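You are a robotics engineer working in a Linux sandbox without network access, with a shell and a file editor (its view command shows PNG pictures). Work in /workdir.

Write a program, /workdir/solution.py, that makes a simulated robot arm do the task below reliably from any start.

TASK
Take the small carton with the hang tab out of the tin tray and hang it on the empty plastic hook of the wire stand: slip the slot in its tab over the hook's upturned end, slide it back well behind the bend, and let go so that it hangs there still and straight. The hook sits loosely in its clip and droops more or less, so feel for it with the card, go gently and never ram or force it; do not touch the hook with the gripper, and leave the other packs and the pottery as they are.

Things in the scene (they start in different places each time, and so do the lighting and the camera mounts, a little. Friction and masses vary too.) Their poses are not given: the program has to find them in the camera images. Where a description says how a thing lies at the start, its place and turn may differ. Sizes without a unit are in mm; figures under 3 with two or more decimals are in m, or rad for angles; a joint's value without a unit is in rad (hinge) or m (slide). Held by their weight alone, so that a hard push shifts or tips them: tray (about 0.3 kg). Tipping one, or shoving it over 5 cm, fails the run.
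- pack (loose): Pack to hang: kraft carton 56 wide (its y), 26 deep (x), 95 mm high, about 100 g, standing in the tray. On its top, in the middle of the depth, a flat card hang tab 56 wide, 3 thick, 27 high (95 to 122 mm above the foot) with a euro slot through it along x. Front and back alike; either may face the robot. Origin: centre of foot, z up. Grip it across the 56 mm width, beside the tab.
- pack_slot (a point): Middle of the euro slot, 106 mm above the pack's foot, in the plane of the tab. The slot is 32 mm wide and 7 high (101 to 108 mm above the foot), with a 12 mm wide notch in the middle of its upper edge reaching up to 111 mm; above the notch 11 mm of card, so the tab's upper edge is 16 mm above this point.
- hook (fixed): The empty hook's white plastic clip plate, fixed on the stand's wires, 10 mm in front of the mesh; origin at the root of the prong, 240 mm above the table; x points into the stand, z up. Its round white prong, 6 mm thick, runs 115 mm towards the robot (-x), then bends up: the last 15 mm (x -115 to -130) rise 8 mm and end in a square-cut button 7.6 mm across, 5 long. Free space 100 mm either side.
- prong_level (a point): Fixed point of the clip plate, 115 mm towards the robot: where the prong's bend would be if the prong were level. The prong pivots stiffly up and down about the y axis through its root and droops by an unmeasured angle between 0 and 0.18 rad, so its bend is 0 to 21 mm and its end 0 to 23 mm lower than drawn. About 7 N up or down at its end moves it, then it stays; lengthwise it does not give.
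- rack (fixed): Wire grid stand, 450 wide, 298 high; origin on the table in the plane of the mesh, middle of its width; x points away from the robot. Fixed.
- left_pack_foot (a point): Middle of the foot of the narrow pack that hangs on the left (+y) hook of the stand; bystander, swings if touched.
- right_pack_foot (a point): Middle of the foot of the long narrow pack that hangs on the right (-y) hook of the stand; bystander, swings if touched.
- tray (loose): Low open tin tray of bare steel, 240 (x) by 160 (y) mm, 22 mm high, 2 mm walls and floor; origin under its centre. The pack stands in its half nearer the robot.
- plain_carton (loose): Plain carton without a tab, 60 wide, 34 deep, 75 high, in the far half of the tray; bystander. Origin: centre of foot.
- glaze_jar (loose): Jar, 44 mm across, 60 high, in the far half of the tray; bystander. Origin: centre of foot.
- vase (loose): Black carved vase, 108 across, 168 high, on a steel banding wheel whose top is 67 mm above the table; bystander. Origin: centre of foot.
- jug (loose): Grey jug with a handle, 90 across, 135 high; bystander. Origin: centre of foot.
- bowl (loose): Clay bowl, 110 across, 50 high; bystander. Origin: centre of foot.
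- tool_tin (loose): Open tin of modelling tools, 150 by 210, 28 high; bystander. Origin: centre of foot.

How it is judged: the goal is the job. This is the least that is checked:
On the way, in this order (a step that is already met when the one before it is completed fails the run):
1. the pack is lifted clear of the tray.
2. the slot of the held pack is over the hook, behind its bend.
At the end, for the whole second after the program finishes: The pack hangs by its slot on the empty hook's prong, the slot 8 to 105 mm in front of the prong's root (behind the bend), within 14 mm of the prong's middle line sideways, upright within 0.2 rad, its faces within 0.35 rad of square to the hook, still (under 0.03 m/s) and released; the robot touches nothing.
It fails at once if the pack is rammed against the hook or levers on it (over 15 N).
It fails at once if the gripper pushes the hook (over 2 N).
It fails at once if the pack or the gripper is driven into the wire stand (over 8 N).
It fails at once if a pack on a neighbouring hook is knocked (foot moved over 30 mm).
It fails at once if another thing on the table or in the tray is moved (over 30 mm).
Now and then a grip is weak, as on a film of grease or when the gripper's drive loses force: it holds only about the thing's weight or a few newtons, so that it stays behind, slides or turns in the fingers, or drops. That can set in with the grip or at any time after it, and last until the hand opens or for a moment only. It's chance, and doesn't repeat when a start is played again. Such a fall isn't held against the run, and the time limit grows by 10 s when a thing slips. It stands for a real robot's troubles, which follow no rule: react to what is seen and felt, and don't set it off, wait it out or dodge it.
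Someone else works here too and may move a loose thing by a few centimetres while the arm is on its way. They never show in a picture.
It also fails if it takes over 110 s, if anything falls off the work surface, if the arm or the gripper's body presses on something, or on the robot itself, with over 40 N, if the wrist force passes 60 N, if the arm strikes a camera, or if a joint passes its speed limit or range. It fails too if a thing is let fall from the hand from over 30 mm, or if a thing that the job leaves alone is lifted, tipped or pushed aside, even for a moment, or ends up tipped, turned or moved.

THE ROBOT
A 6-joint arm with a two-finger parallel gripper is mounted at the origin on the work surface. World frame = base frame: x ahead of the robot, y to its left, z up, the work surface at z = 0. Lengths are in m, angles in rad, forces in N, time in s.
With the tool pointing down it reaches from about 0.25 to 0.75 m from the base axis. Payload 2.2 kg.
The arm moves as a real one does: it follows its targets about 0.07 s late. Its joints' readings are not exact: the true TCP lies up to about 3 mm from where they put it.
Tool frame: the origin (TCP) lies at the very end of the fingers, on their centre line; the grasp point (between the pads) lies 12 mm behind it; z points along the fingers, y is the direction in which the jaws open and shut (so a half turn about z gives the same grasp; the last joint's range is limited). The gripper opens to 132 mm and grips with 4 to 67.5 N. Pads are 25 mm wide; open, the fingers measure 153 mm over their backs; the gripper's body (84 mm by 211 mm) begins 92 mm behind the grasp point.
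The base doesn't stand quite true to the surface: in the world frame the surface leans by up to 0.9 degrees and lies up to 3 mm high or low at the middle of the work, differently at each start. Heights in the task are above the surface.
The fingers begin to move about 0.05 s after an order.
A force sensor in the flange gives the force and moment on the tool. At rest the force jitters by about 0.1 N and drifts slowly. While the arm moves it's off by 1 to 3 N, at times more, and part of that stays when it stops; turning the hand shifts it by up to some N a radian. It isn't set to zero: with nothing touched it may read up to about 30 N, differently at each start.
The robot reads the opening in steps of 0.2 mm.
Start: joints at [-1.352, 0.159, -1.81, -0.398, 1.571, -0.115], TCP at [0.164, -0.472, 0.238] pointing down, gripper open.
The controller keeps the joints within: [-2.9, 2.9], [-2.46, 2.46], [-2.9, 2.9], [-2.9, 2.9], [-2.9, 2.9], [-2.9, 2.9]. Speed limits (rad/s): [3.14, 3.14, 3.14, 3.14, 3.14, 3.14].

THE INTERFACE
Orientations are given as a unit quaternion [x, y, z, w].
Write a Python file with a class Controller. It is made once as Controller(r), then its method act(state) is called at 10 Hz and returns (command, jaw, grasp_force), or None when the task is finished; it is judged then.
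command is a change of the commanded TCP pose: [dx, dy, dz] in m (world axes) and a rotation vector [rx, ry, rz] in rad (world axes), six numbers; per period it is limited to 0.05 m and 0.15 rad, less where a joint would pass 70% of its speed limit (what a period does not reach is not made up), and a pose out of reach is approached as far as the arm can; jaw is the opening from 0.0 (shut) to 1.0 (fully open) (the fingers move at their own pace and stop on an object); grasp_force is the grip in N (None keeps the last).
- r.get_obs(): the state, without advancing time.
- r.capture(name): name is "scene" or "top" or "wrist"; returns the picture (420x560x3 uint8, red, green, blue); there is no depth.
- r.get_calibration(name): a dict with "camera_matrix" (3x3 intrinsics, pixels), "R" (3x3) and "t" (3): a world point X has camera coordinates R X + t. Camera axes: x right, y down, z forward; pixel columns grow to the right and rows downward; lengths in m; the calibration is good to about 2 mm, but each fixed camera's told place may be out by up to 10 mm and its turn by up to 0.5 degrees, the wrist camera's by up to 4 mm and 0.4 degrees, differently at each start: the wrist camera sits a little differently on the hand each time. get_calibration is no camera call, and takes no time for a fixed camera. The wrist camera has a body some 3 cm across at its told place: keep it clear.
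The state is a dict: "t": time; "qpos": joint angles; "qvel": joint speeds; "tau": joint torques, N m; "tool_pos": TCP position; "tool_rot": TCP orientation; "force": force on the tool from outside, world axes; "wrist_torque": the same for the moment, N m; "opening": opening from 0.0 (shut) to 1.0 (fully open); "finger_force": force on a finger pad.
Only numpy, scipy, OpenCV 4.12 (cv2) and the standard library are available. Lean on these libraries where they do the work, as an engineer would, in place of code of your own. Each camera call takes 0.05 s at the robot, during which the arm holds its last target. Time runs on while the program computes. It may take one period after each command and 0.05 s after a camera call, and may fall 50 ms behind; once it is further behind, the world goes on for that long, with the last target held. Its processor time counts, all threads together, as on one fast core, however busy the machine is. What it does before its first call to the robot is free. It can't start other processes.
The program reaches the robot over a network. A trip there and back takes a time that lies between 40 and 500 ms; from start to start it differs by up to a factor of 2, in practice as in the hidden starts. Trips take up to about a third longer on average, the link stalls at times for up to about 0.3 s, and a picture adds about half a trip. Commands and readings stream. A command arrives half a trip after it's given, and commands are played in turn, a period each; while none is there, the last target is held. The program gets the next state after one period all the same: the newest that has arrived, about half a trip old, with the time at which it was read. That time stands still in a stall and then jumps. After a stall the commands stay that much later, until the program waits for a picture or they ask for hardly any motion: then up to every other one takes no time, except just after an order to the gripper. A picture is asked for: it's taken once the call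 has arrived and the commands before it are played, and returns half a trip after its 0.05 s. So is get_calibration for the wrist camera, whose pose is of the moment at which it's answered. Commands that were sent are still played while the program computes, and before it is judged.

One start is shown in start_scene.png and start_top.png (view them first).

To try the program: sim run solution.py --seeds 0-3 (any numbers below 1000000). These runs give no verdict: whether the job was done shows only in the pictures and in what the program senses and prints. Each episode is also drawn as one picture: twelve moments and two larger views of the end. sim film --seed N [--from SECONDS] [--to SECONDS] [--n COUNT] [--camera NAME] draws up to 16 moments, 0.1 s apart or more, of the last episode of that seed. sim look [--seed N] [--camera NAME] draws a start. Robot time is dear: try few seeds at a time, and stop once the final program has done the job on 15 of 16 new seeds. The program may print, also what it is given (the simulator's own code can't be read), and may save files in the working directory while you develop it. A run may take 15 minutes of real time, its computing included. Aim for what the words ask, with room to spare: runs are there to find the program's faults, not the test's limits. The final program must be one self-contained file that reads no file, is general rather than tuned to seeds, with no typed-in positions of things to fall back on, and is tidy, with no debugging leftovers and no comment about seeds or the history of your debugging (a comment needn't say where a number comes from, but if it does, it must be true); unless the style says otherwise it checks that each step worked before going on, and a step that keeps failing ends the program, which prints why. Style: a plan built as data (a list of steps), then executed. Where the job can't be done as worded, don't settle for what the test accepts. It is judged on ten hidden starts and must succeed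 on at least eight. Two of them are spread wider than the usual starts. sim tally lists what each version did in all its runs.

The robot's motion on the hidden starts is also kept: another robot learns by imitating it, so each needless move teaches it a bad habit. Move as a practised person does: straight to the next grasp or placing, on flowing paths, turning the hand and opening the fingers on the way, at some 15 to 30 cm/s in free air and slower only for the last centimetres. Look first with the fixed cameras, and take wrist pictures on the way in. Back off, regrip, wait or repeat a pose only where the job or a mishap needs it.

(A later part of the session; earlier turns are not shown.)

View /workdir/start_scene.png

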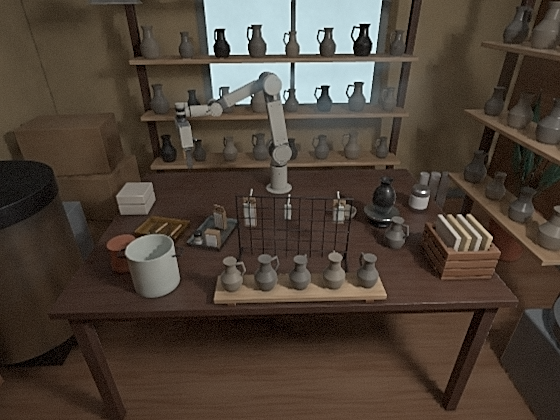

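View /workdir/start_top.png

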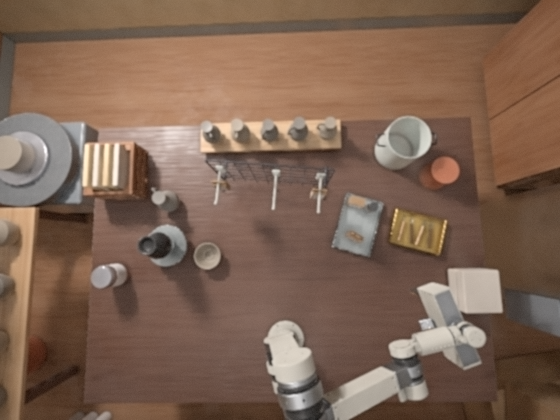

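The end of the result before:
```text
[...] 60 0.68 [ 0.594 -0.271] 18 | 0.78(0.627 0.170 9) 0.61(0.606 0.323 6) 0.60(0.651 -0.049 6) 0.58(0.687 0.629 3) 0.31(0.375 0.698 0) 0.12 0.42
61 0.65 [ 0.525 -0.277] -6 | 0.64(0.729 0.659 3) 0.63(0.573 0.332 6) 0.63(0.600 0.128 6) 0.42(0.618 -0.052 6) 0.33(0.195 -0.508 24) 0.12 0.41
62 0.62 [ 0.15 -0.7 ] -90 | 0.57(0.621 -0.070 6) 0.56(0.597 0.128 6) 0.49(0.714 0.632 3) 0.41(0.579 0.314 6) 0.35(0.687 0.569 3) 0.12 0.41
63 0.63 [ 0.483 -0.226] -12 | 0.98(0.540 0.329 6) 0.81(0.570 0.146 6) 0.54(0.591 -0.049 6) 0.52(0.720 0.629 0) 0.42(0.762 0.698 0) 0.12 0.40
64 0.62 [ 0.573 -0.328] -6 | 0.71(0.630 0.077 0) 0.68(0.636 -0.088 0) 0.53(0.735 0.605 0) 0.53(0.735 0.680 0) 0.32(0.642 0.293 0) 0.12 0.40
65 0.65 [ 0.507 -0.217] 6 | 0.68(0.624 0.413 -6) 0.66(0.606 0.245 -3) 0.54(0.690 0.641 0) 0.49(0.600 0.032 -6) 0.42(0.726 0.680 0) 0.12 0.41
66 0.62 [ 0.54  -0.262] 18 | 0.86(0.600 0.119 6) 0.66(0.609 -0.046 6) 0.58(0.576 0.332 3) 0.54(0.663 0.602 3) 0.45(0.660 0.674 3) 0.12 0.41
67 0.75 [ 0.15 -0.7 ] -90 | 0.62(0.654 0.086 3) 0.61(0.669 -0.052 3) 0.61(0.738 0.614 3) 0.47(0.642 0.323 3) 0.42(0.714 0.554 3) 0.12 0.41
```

```bash
cd /workdir; cat > dev/probe1.py <<'E'
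import numpy as np, cv2, pickle, time, os
from scipy.spatial.transform import Rotation as Rot
DOWN=Rot.from_euler('x',np.pi)
def hand(yaw,pitch=0,roll=0): return Rot.from_euler('ZYX',[yaw,pitch,roll])*DOWN
class Controller:
    def __init__(s,r):
        s.r=r; s.g=None; s.log=[]; s.pics=[]; s.jaw=1.0
    def move(s,p,R,v=0.25):
        p=np.array(p,float);p0=s.p.copy();R0=s.R; w=(R*R0.inv()).as_rotvec()
        n=int(max(3,np.ceil(15*max(np.linalg.norm(p-p0)/v,np.linalg.norm(w)/1.0))))
        for k in range(1,n+1):
            u=k/n;u=u*u*(3-2*u)
            pn=p0+(p-p0)*u;Rn=Rot.from_rotvec(w*u)*R0
            c=np.r_[pn-s.p,(Rn*s.R.inv()).as_rotvec()];s.p,s.R=pn,Rn
            yield c
    def wait(s,n):
        for k in range(n): yield np.zeros(6)
    def pic(s,tag):
        a=s.r.get_obs();im=s.r.capture('wrist');b=s.r.get_obs();c=s.r.get_calibration('wrist');d=s.r.get_obs()
        s.pics.append(dict(tag=tag,im=im,before=a,st=b,cal=c,after=d,p=s.p.copy(),R=s.R.as_quat()))
        print(tag,a['t'],b['t'],d['t'],((b['tool_pos']-s.p)*1e3).round(2),((d['tool_pos']-s.p)*1e3).round(2),d['qpos'].round(2))
    def run(s,st):
        s.p=st['tool_pos'].copy();s.R=Rot.from_quat(st['tool_rot'])
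        c=s.r.get_calibration('top')
        ray=c['R'].T@np.linalg.inv(c['camera_matrix'])@[321,236,1];o=-c['R'].T@c['t'];P=o+ray*(0.08-o[2])/ray[2];print(P)
        s.pic('start')
        yield from s.move([P[0]-.03,P[1]-.04,.22],hand(-.6)); s.pic('pack far')
        yield from s.move([P[0],P[1],.16],hand(-.6)); s.pic('pack near');yield from s.wait(5); s.pic('pack near2')
        yield from s.move([P[0],P[1],.22],hand(-.6))
        yield from s.move([.52,.02,.21],hand(-.05)); s.pic('hook side')
        yield from s.move([.53,.122,.20],hand(-.05)); s.pic('hook front')
        yield from s.move([.52,.122,.20],hand(-.05,.35)); s.pic('hook tilt')
        yield from s.move([.48,.122,.30],hand(-.05,0))
        yield from s.move([.50,.15,.30],hand(.5,0,.0))
        yield from s.move([.49,.20,.20],hand(0,0,.8)); s.pic('hook roll')
        yield from s.wait(10)
        for v in (0.002,0.001,0.0005):
            for k in range(15): 
                yield np.array([-v,0,0,0,0,0])
            yield from s.wait(10)
        pickle.dump((s.log,s.pics),open('/workdir/data/p1.pkl','wb'))
    def act(s,st):
        if s.g is None: s.g=s.run(st)
        c=next(s.g,None)
        if c is None: return None
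        s.log.append((st,c,s.p.copy()))
        return c,s.jaw,20
E
sim run dev/probe1.py --seeds 1; python3 -c "
import pickle,cv2,numpy as np
L,P=pickle.load(open('data/p1.pkl','rb'))
ims=[p['im'] for p in P[1:]]+[P[0]['im']]*2
cv2.imwrite('pics/a.png',np.vstack([np.hstack(ims[i:i+3]) for i in (0,3,6)])[...,::-1])"
```

View /workdir/pics/a.png

```text
seed 1: ran (24.84 s)
  peaks (forces smoothed over 0.04 s; joint_speed as a share of its limit): {'wrist_N': 2.11, 'joint_speed': 0.45}
  printed:
    [ 0.43409538 -0.16971989  0.08      ]
    start 0.0 0.3083 0.5583 [-0.  0.  0.] [ 0.09 -0.45  0.54] [-1.35  0.16 -1.81 -0.4   1.57 -0.11]
    pack far 2.75 3.2167 3.4917 [0.   0.17 0.78] [0.25 0.   0.85] [-0.6   0.06 -1.99 -0.48  1.57 -0.01]
    pack near 3.9917 4.4333 4.6833 [ 1.57 -1.53  1.62] [ 0.41 -1.01  0.5 ] [-0.5   0.19 -2.08 -0.7   1.57  0.1 ]
    pack near2 5.175 5.625 5.8917 [ 0.28 -0.24  0.92] [ 0.29 -0.24  0.93] [-0.5   0.19 -2.08 -0.7   1.57  0.1 ]
    hook side 7.6 8.0417 8.2833 [0.07 0.04 1.08] [-0.03  0.05  1.01] [-0.07  0.24 -1.81 -0.48  1.57 -0.02]
    hook front 8.975 9.4167 9.675 [-0.36 -0.01  0.25] [-0.03  0.02  0.45] [ 0.12  0.31 -1.75 -0.49  1.57  0.17]
    hook tilt 10.275 10.725 10.9667 [1.32 1.95 1.69] [0.81 0.19 1.49] [ 0.1   0.49 -1.32  0.1   1.62  0.14]
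    hook roll 14.0667 14.5167 14.7667 [0.24 0.66 1.51] [ 0.24 -0.26  1.15] [-0.09  0.3  -2.04 -0.68  2.37 -0.13]
seed 1 drawn, picture: /workdir/pics/film_9_1.png
1 run
```

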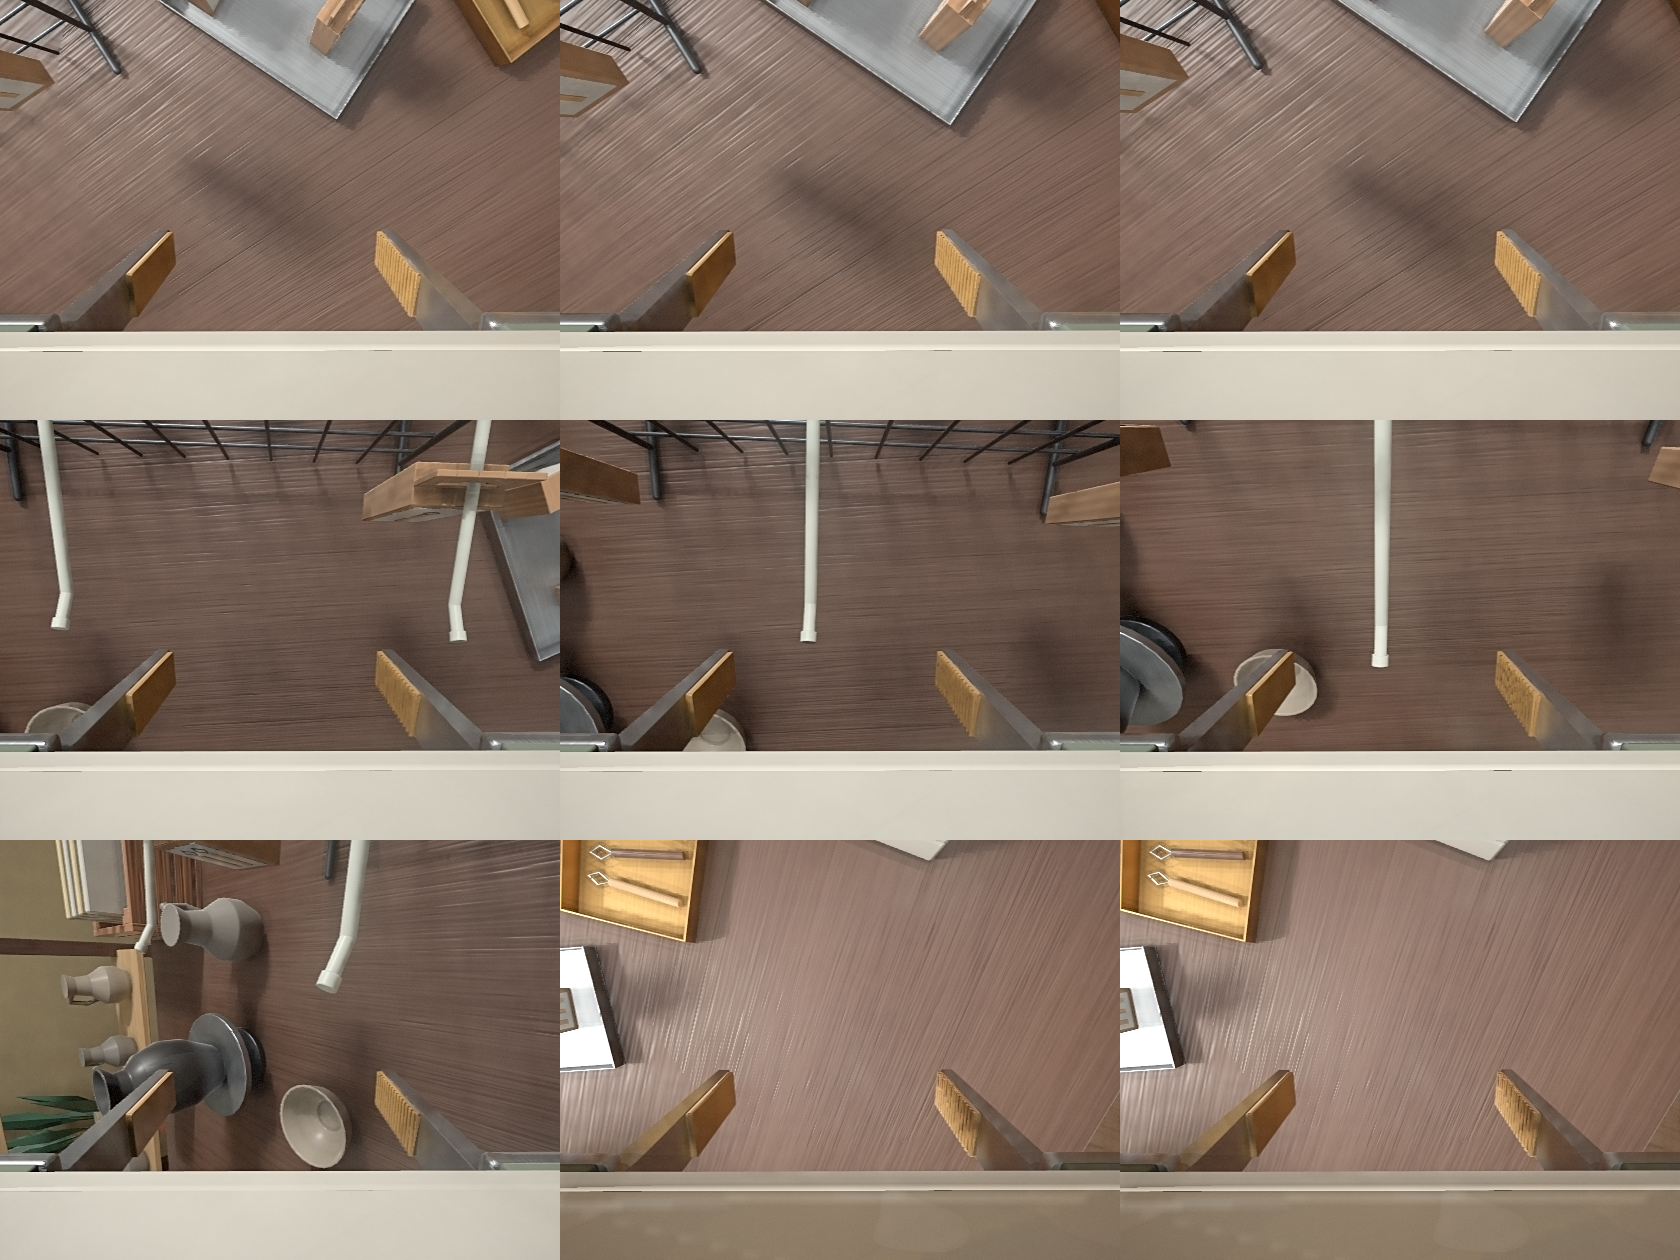

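```bash
cd /workdir; python3 -c "
import pickle,cv2,numpy as np
from scipy.spatial.transform import Rotation as Rot
np.set_printoptions(suppress=True,linewidth=200,precision=2)
L,P=pickle.load(open('data/p1.pkl','rb'))
f0=L[0][0]['force']
for k,(st,c,p) in enumerate(L):
  if k>25 : print(k,'%.2f'%st['t'],p*1e3,st['tool_pos']*1e3,st['force']-f0,(st['wrist_torque']-L[0][0]['wrist_torque'])*10)
for p in P:
  c=p['cal']
  for k in ['st','after']:
    st=p[k];Rt=Rot.from_quat(st['tool_rot']).as_matrix()
    print(p['tag'],Rt.T@(-c['R'].T@c['t']-st['tool_pos'])*1e3,Rot.from_matrix(Rt.T@c['R'].T).as_euler('ZXY',degrees=True), (Rot.from_matrix(Rt)*Rot.from_quat(p['R']).inv()).as_rotvec()*1e3)
z=lambda im,x,y:cv2.resize(im[y-45:y+25,x-35:x+35],None,fx=7,fy=7,interpolation=cv2.INTER_CUBIC)
cv2.imwrite('pics/a.png',np.hstack([z(P[4]['im'],60,200),z(P[5]['im'],248,215),z(P[6]['im'],260,240),z(P[7]['im'],330,140)])[...,::-1])
"
```

View /workdir/pics/a.png

View /workdir/pics/film_9_1.png

```text
26 3.89 [ 434.1  -169.72  160.  ] [ 408.98 -209.87  220.19] [0.97 1.84 2.09] [-1.03  0.57 -0.27]
27 3.99 [ 434.1  -169.72  160.  ] [ 416.04 -202.68  209.06] [0.45 2.85 0.77] [-0.34  0.61 -0.25]
28 4.79 [ 434.1  -169.72  160.  ] [ 434.28 -170.62  160.29] [1.98 3.34 0.27] [ 0.1   0.11 -0.14]
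29 4.88 [ 434.1  -169.72  160.  ] [ 434.18 -170.56  160.18] [2.12 3.18 0.05] [-0.03 -0.18 -0.29]
30 4.98 [ 434.1  -169.72  160.  ] [ 434.11 -170.51  160.11] [1.94 2.78 0.34] [-0.01 -0.08  0.04]
31 5.08 [ 434.1  -169.72  160.  ] [ 434.16 -170.24  160.07] [1.96 3.53 0.28] [ 0.07 -0.07 -0.16]
32 5.17 [ 434.1  -169.72  169.38] [ 434.23 -170.    160.05] [2.14 3.31 0.45] [ 0.01 -0.11 -0.1 ]
33 6.00 [ 434.1  -169.72  190.  ] [ 434.38 -169.96  160.92] [1.8  3.07 0.47] [-0.07  0.09 -0.11]
34 6.10 [ 434.1  -169.72  210.62] [ 434.38 -169.96  160.92] [1.97 3.3  0.66] [-0.03  0.12 -0.17]
35 6.20 [ 434.1  -169.72  220.  ] [ 434.35 -169.95  161.01] [ 2.12  3.45 -0.52] [-0.19 -0.16 -0.14]
36 6.29 [ 435.54 -166.52  219.83] [ 431.56 -168.43  164.1 ] [ 2.31  3.57 -2.31] [ 0.36  0.29 -0.17]
37 6.38 [ 439.57 -157.63  219.36] [ 430.73 -167.97  178.24] [ 1.46  3.74 -1.66] [ 0.19  0.06 -0.08]
38 6.50 [ 445.71 -144.07  218.65] [ 432.69 -169.04  204.7 ] [2.36 2.75 0.61] [0.3  0.17 0.05]
39 6.60 [ 453.49 -126.89  217.74] [ 433.87 -169.64  218.66] [2.01 3.   1.07] [-0.27  0.34 -0.05]
40 6.70 [ 462.44 -107.11  216.7 ] [ 434.65 -167.15  220.6 ] [0.64 1.17 0.12] [-1.08  0.72 -0.23]
41 6.80 [472.1  -85.78 215.58] [ 437.49 -159.54  220.66] [ 1.57  3.27 -1.57] [-0.52  0.37 -0.1 ]
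42 6.90 [481.99 -63.94 214.42] [ 443.21 -147.91  221.12] [ 2.08  2.53 -0.4 ] [-0.67  0.25  0.11]
43 6.98 [491.65 -42.61 213.3 ] [ 449.   -134.46  220.1 ] [ 1.94  3.07 -0.05] [-0.22 -0.13 -0.13]
44 7.10 [500.61 -22.83 212.26] [ 458.21 -112.2   218.37] [1.44 4.33 0.47] [-0.22  0.18 -0.26]
45 7.20 [508.39  -5.65 211.35] [467.21 -91.18 217.03] [ 1.28  4.74 -0.66] [-0.21  0.14 -0.26]
46 7.30 [514.53   7.91 210.64] [477.08 -69.53 215.98] [ 2.22  3.44 -0.92] [ 0.14 -0.1  -0.1 ]
47 7.40 [518.55  16.8  210.17] [486.81 -48.08 214.91] [2.24 4.67 0.03] [ 0.38 -0.09 -0.02]
48 7.50 [520.  20. 210.] [496.19 -27.87 214.01] [2.51 5.33 1.11] [0.4  0.02 0.19]
49 7.60 [520.55  25.65 209.45] [504.75  -9.94 213.36] [ 2.36  6.53 -0.48] [ 0.68 -0.07 -0.04]
50 8.38 [521.98  40.22 208.02] [519.95  20.06 211.  ] [2.25 6.16 0.36] [-0.03  0.09 -0.04]
51 8.49 [523.94  60.15 206.06] [519.93  20.06 210.98] [2.6  6.22 0.25] [-0.08 -0.02 -0.04]
52 8.58 [526.06  81.85 203.94] [519.97  20.05 210.94] [2.09 6.35 0.37] [ 0.2   0.28 -0.03]
53 8.68 [528.02 101.78 201.98] [520.53  22.75 210.32] [ 2.24  4.37 -0.11] [-1.7   0.38 -0.13]
54 8.78 [529.45 116.35 200.55] [521.17  33.75 208.83] [ 2.45  5.05 -0.1 ] [-1.12  0.07  0.11]
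55 8.89 [530. 122. 200.] [522.42  56.07 206.03] [ 1.46  5.17 -0.89] [-0.37  0.26  0.04]
56 8.97 [529.26 122.   200.  ] [524.19  74.15 204.25] [ 1.65  6.05 -0.33] [ 0.03  0.04 -0.  ]
57 9.77 [527.41 122.   200.  ] [530.02 122.03 200.49] [2.32 6.51 0.32] [0.18 0.06 0.02]
58 9.88 [525. 122. 200.] [530.06 122.03 200.51] [2.11 6.68 0.26] [0.02 0.03 0.07]
59 9.97 [522.59 122.   200.  ] [530.12 122.04 200.56] [ 1.09  6.38 -1.28] [-0.09  0.84 -0.06]
60 10.07 [520.74 122.   200.  ] [529.8  122.82 202.1 ] [2.33 6.26 0.43] [-0.1   0.36  0.24]
61 10.17 [520. 122. 200.] [528.02 124.31 202.56] [2.81 6.61 0.01] [ 0.13 -0.9   0.02]
62 10.28 [517.78 122.   205.54] [525.89 124.84 202.76] [ 2.8   5.47 -0.68] [-0.09 -1.03 -0.01]
63 11.07 [512.07 122.   219.83] [520.73 121.82 201.45] [ 3.85  6.79 -2.17] [-0.04 -3.95  0.12]
64 11.17 [504.26 122.   239.36] [520.67 121.64 201.43] [ 4.15  6.5  -2.28] [ 0.   -3.94  0.11]
65 11.27 [495.74 122.   260.64] [520.61 121.57 201.4 ] [ 4.95  6.87 -1.69] [ 0.15 -4.6   0.06]
66 11.37 [487.93 122.   280.17] [517.57 121.24 202.75] [ 5.52  7.   -3.98] [ 0.02 -5.44  0.03]
67 11.47 [482.22 122.   294.46] [512.88 119.66 214.16] [ 3.68  6.5  -1.3 ] [ 0.13 -2.39 -0.02]
68 11.57 [480. 122. 300.] [507.98 117.92 229.29] [ 4.16  5.76 -2.8 ] [-0.32 -3.82  0.1 ]
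69 11.67 [480.69 122.96 300.  ] [499.66 117.57 250.07] [ 1.9   5.05 -1.73] [ 0.02 -1.89  0.16]
70 11.77 [482.52 125.53 300.  ] [491.47 117.7  271.38] [2.69 6.43 0.33] [-0.18 -0.62  0.18]
71 11.86 [485.19 129.26 300.  ] [485.31 117.87 287.28] [1.5  6.68 0.84] [ 0.02  0.14 -0.07]
72 11.97 [488.34 133.68 300.  ] [481.17 118.1  298.11] [2.37 5.37 0.52] [-0.31  0.69 -0.06]
73 12.07 [491.66 138.32 300.  ] [480.72 119.47 300.3 ] [ 2.72  6.07 -0.78] [-0.21 -0.02 -0.22]
74 12.17 [494.81 142.74 300.  ] [480.19 121.91 300.07] [ 1.85  6.99 -0.45] [-0.08  0.71 -0.24]
75 12.27 [497.48 146.47 300.  ] [481.79 125.32 299.57] [ 1.93  7.49 -0.53] [-0.17  0.3  -0.01]
76 12.37 [499.31 149.04 300.  ] [485.27 129.57 299.99] [ 1.39  7.03 -0.38] [ 0.01  0.14 -0.01]
77 12.47 [500. 150. 300.] [489.09 134.18 300.33] [1.25 8.38 0.76] [0.03 0.21 0.16]
78 12.57 [499.87 150.64 298.73] [492.87 138.74 300.65] [1.4  8.69 0.71] [0.11 0.11 0.29]
79 12.65 [499.51 152.43 295.14] [495.6  142.13 300.82] [1.07 8.87 0.93] [0.08 0.11 0.17]
80 12.77 [498.96 155.2  289.6 ] [498.14 145.74 300.71] [-0.05  8.51  0.65] [0.01 0.1  0.43]
81 12.86 [498.25 158.77 282.46] [499.21 147.31 300.67] [ 0.56  9.21 -0.11] [-0.05  0.18  0.14]
82 12.96 [497.41 162.96 274.07] [499.49 148.88 300.21] [0.87 9.31 0.3 ] [-0.26  0.39  0.21]
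83 13.07 [496.48 167.6  264.8 ] [499.   153.98 299.33] [0.49 9.5  0.78] [-0.22  0.19  0.28]
84 13.17 [495.5  172.5  254.99] [499.16 157.44 295.49] [0.73 9.48 1.66] [-0.85  0.1   0.04]
85 13.27 [494.5  177.5  245.01] [498.26 160.91 288.57] [1.96 9.34 0.74] [-1.51 -0.12  0.04]
86 13.38 [493.52 182.4  235.2 ] [497.44 165.28 279.89] [1.42 8.73 1.1 ] [-2.33 -0.22 -0.1 ]
87 13.47 [492.59 187.04 225.93] [496.7  169.36 271.64] [1.23 6.42 1.37] [-3.1  -0.36  0.01]
88 13.56 [491.75 191.23 217.54] [495.9  173.67 262.8 ] [1.52 6.21 1.82] [-3.91 -0.56 -0.17]
89 13.67 [491.04 194.8  210.4 ] [494.89 178.9  251.98] [3.07 6.33 0.81] [-4.82 -0.69 -0.39]
90 13.77 [490.49 197.57 204.86] [493.95 183.68 242.01] [3.07 5.13 0.58] [-5.65 -0.4  -0.28]
91 13.88 [490.13 199.36 201.27] [492.95 188.59 231.61] [2.94 4.35 0.9 ] [-6.56 -0.3  -0.47]
92 13.96 [490. 200. 200.] [492.21 192.07 224.18] [1.79 5.29 1.19] [-7.19 -0.73 -0.75]
93 14.07 [490. 200. 200.] [491.32 196.01 215.61] [1.94 3.14 0.74] [-7.76 -0.48 -0.51]
94 14.87 [490. 200. 200.] [490.21 199.59 201.07] [ 2.    3.32 -0.02] [-8.77 -0.   -0.68]
95 14.97 [490. 200. 200.] [490.19 199.53 201.03] [2.07 3.37 0.05] [-8.69  0.   -0.81]
96 15.06 [490. 200. 200.] [490.17 199.51 201.  ] [ 2.35  3.36 -0.07] [-8.88  0.09 -0.74]
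97 15.17 [490. 200. 200.] [490.16 199.51 200.99] [1.99 3.29 0.12] [-8.51  0.12 -0.6 ]
98 15.27 [490. 200. 200.] [490.14 199.51 200.97] [1.94 3.38 0.19] [-8.65  0.07 -0.63]
99 15.37 [490. 200. 200.] [490.14 199.51 200.97] [2.15 3.09 0.23] [-8.78 -0.02 -0.59]
100 15.47 [490. 200. 200.] [490.14 199.51 200.97] [2.24 3.18 0.13] [-8.77  0.24 -0.63]
101 15.57 [490. 200. 200.] [490.14 199.5  200.96] [ 2.09  3.23 -0.05] [-8.81 -0.08 -0.48]
102 15.67 [490. 200. 200.] [490.13 199.51 200.96] [ 2.06  3.15 -0.  ] [-8.68  0.07 -0.79]
103 15.77 [490. 200. 200.] [490.13 199.51 200.96] [2.27 3.32 0.1 ] [-8.7   0.12 -0.76]
104 15.87 [490. 200. 200.] [490.13 199.51 200.96] [ 2.15  3.05 -0.02] [-8.87  0.15 -0.72]
105 15.97 [490. 200. 200.] [490.13 199.51 200.96] [2.03 3.44 0.05] [-8.59 -0.12 -0.81]
106 16.07 [490. 200. 200.] [490.09 199.51 200.93] [2.19 3.15 0.22] [-8.63 -0.02 -0.88]
107 16.17 [490. 200. 200.] [488.47 199.66 199.42] [2.27 3.62 0.47] [-8.61 -0.13 -0.69]
108 16.27 [490. 200. 200.] [485.81 199.86 197.37] [ 2.06  4.08 -0.45] [-8.75  0.04 -0.43]
109 16.37 [490. 200. 200.] [484.2  199.56 198.07] [ 2.25  2.79 -0.11] [-8.84 -0.24 -0.65]
110 16.47 [490. 200. 200.] [482.51 199.46 199.38] [ 2.27  3.05 -0.37] [-8.8  0.  -0.5]
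111 16.57 [490. 200. 200.] [480.74 199.46 200.16] [ 2.02  3.07 -0.24] [-8.7  -0.03 -0.77]
112 16.67 [490. 200. 200.] [478.74 199.5  200.54] [2.17 2.9  0.1 ] [-8.66  0.12 -0.67]
113 16.77 [490. 200. 200.] [476.72 199.54 200.73] [2.3  2.84 0.02] [-8.87  0.13 -0.64]
114 16.87 [490. 200. 200.] [474.73 199.57 200.84] [ 2.69  3.18 -0.31] [-8.72  0.02 -0.68]
115 16.96 [490. 200. 200.] [472.9  199.58 200.89] [2.54 2.91 0.28] [-8.85  0.09 -0.64]
116 17.06 [490. 200. 200.] [470.9  199.6  200.92] [2.27 2.82 0.13] [-8.8   0.04 -0.67]
117 17.17 [490. 200. 200.] [468.73 199.61 200.93] [2.46 3.32 0.15] [-8.84  0.15 -0.55]
118 17.25 [490. 200. 200.] [467.07 199.62 200.95] [ 2.42  3.25 -0.23] [-8.61  0.03 -0.59]
119 17.38 [490. 200. 200.] [464.57 199.62 200.97] [ 2.51  2.78 -0.67] [-8.77  0.16 -0.72]
120 17.47 [490. 200. 200.] [462.75 199.63 200.98] [2.82 3.11 0.01] [-8.88 -0.05 -0.67]
121 17.57 [490. 200. 200.] [460.59 199.64 200.98] [ 2.03  3.15 -0.16] [-8.56  0.25 -0.49]
122 17.66 [490. 200. 200.] [459.88 199.67 201.01] [ 2.09  3.15 -0.3 ] [-8.93  0.17 -0.47]
123 17.76 [490. 200. 200.] [459.92 199.65 201.04] [ 2.53  3.31 -0.2 ] [-8.83  0.12 -0.64]
124 17.86 [490. 200. 200.] [459.92 199.65 201.03] [ 2.55  3.37 -0.1 ] [-8.79  0.03 -0.6 ]
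125 17.97 [490. 200. 200.] [459.92 199.65 201.03] [ 2.61  3.41 -0.  ] [-8.73  0.03 -0.45]
126 18.07 [490. 200. 200.] [459.91 199.65 201.03] [2.4  3.41 0.04] [-8.59  0.18 -0.67]
127 18.17 [490. 200. 200.] [459.92 199.66 201.04] [ 2.45  3.24 -0.  ] [-8.62  0.05 -0.67]
128 18.26 [490. 200. 200.] [459.91 199.58 200.96] [ 2.82  3.28 -0.16] [-8.96  0.13 -0.72]
129 18.37 [490. 200. 200.] [459.91 199.57 200.96] [2.71 3.26 0.21] [-8.81  0.1  -0.72]
130 18.47 [490. 200. 200.] [459.9  199.57 200.95] [2.51 3.18 0.2 ] [-8.65  0.02 -0.47]
131 18.56 [490. 200. 200.] [459.91 199.57 200.95] [ 2.43  3.05 -0.3 ] [-8.58  0.07 -0.54]
132 18.67 [490. 200. 200.] [459.9  199.57 200.95] [ 2.51  3.18 -0.22] [-8.69  0.07 -0.66]
133 18.76 [490. 200. 200.] [459.23 199.63 200.78] [ 2.71  2.85 -0.06] [-8.87  0.05 -0.75]
134 18.87 [490. 200. 200.] [457.66 199.8  200.69] [2.64 2.82 0.31] [-8.67  0.1  -0.49]
135 18.97 [490. 200. 200.] [456.58 199.57 200.74] [ 2.62  2.64 -0.03] [-8.62 -0.07 -1.02]
136 19.06 [490. 200. 200.] [455.69 199.39 200.83] [ 2.42  2.64 -0.25] [-8.72  0.08 -0.8 ]
137 19.17 [490. 200. 200.] [454.57 199.36 200.86] [2.22 2.36 0.13] [-8.78 -0.06 -0.69]
138 19.27 [490. 200. 200.] [453.43 199.4  200.87] [ 2.92  2.67 -0.15] [-8.78  0.13 -0.72]
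139 19.37 [490. 200. 200.] [452.48 199.45 200.87] [ 2.87  2.64 -0.19] [-8.74  0.08 -0.63]
140 19.47 [490. 200. 200.] [451.45 199.49 200.88] [ 2.54  2.51 -0.08] [-8.78 -0.   -0.8 ]
141 19.56 [490. 200. 200.] [450.52 199.52 200.88] [ 2.65  2.63 -0.23] [-8.9   0.15 -0.6 ]
142 19.66 [490. 200. 200.] [449.51 199.53 200.88] [2.   2.77 0.18] [-8.83 -0.04 -0.91]
143 19.76 [490. 200. 200.] [448.51 199.54 200.89] [ 2.43  2.77 -0.13] [-8.73  0.19 -0.6 ]
144 19.86 [490. 200. 200.] [447.51 199.55 200.89] [ 2.44  2.59 -0.32] [-8.85  0.03 -0.79]
145 19.97 [490. 200. 200.] [446.42 199.54 200.89] [ 2.56  3.1  -0.04] [-8.86  0.09 -0.67]
146 20.07 [490. 200. 200.] [445.42 199.56 200.89] [1.78 2.66 0.01] [-8.83  0.09 -0.79]
147 20.17 [490. 200. 200.] [444.99 199.57 200.91] [ 2.22  3.05 -0.41] [-8.89  0.04 -0.67]
148 20.26 [490. 200. 200.] [445.01 199.56 200.91] [ 2.19  2.91 -0.23] [-8.81  0.14 -0.54]
149 20.37 [490. 200. 200.] [445.01 199.57 200.91] [ 2.41  2.73 -0.26] [-8.77  0.15 -0.6 ]
150 20.47 [490. 200. 200.] [445.02 199.56 200.93] [ 2.3   2.84 -0.22] [-8.84  0.13 -0.55]
151 20.57 [490. 200. 200.] [445.01 199.56 200.92] [ 2.34  2.81 -0.34] [-8.84  0.12 -0.69]
152 20.66 [490. 200. 200.] [445.01 199.56 200.91] [ 2.32  2.71 -0.27] [-8.67 -0.01 -0.69]
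153 20.77 [490. 200. 200.] [445.01 199.56 200.92] [ 2.49  2.85 -0.09] [-8.69  0.21 -0.61]
154 20.87 [490. 200. 200.] [445.01 199.56 200.92] [ 2.45  2.74 -0.18] [-8.88  0.07 -0.68]
155 20.97 [490. 200. 200.] [445.01 199.56 200.92] [ 2.55  2.97 -0.22] [-8.73 -0.03 -0.68]
156 21.06 [490. 200. 200.] [445.   199.49 200.85] [ 2.2   2.87 -0.06] [-8.69  0.11 -0.72]
157 21.17 [490. 200. 200.] [444.99 199.49 200.84] [ 2.28  2.87 -0.1 ] [-8.82  0.27 -0.71]
158 21.26 [490. 200. 200.] [444.65 199.53 200.7 ] [ 2.36  3.11 -0.2 ] [-8.56 -0.04 -0.83]
159 21.37 [490. 200. 200.] [443.74 199.62 200.61] [ 2.35  2.98 -0.12] [-8.65  0.14 -0.69]
160 21.47 [490. 200. 200.] [443.32 199.66 200.84] [2.19 2.96 0.04] [-8.74  0.03 -0.68]
161 21.57 [490. 200. 200.] [442.74 199.72 200.86] [2.3  2.82 0.14] [-8.9   0.03 -0.69]
162 21.68 [490. 200. 200.] [442.27 199.47 200.85] [2.34 2.95 0.12] [-8.81 -0.09 -0.59]
163 21.77 [490. 200. 200.] [441.88 199.31 200.85] [2.43 3.03 0.23] [-8.8   0.06 -0.69]
164 21.87 [490. 200. 200.] [441.37 199.3  200.85] [2.28 2.86 0.4 ] [-8.83  0.14 -0.66]
165 21.97 [490. 200. 200.] [440.84 199.36 200.85] [ 2.16  3.08 -0.15] [-8.69  0.17 -0.82]
166 22.05 [490. 200. 200.] [440.4  199.4  200.85] [ 2.58  2.75 -0.13] [-8.81 -0.07 -0.55]
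167 22.17 [490. 200. 200.] [439.78 199.46 200.84] [2.58 3.14 0.01] [-8.64  0.12 -0.63]
168 22.25 [490. 200. 200.] [439.34 199.51 200.85] [2.73 3.06 0.04] [-8.87 -0.08 -0.64]
169 22.36 [490. 200. 200.] [438.77 199.57 200.85] [2.52 2.92 0.21] [-8.79 -0.09 -0.66]
170 22.46 [490. 200. 200.] [438.25 199.62 200.85] [2.62 2.75 0.07] [-8.67 -0.01 -0.55]
171 22.57 [490. 200. 200.] [437.69 199.68 200.85] [2.39 3.19 0.16] [-8.8  -0.15 -0.58]
172 22.67 [490. 200. 200.] [437.46 199.7  200.86] [2.43 3.12 0.11] [-8.71  0.01 -0.61]
173 22.76 [490. 200. 200.] [437.46 199.7  200.86] [2.37 3.02 0.31] [-8.72  0.07 -0.77]
174 22.86 [490. 200. 200.] [437.47 199.7  200.87] [2.38 3.33 0.48] [-8.76 -0.12 -0.67]
175 22.97 [490. 200. 200.] [437.6  199.41 200.86] [2.34 3.36 0.3 ] [-8.93  0.02 -0.74]
176 23.07 [490. 200. 200.] [437.67 199.23 200.86] [2.28 3.7  0.28] [-8.69  0.21 -0.58]
177 23.17 [490. 200. 200.] [437.71 199.18 200.86] [2.28 3.31 0.45] [-8.67 -0.   -0.41]
start [  80.17    1.59 -199.32] [ 90.   -14.5   -0.08] [-0.    0.    0.01]
start [  79.96    1.56 -198.68] [ 89.99 -14.57  -0.09] [-1.2  -0.25  0.01]
pack far [  80.21    1.58 -198.77] [ 90.01 -14.56  -0.09] [-1.03 -1.48  1.3 ]
pack far [  79.95    1.56 -198.68] [ 89.99 -14.58  -0.09] [-1.16 -1.68  1.04]
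pack near [  79.25    1.66 -197.36] [ 90.01 -14.73  -0.05] [-2.12 -3.91 -0.72]
pack near [  79.96    1.56 -198.69] [ 90.   -14.57  -0.09] [-1.15 -1.25 -0.77]
pack near2 [  79.96    1.56 -198.69] [ 89.99 -14.57  -0.09] [-1.49 -1.87  0.55]
pack near2 [  79.96    1.56 -198.67] [ 90.   -14.58  -0.09] [-1.5  -1.9   0.56]
hook side [  79.93    1.54 -198.59] [ 89.98 -14.6   -0.09] [-0.95 -2.76  1.02]
hook side [  79.96    1.56 -198.69] [ 89.99 -14.57  -0.09] [-0.92 -2.37  1.19]
hook front [  80.04    1.57 -198.99] [ 90.01 -14.5   -0.1 ] [-0.43  0.26  1.21]
hook front [  79.96    1.56 -198.69] [ 89.99 -14.57  -0.09] [-0.27 -0.99  0.93]
hook tilt [  80.23    3.71 -198.1 ] [ 90.1  -14.75  -0.15] [-0.83 -7.91  2.94]
hook tilt [  79.96    1.57 -198.69] [ 90.   -14.57  -0.09] [-0.44 -4.87  0.68]
hook roll [  79.72    2.72 -199.19] [ 90.13 -14.51  -0.11] [-0.69 -3.11  1.72]
hook roll [  79.96    1.56 -198.68] [ 90.   -14.57  -0.09] [-0.38 -2.19 -0.79]
```

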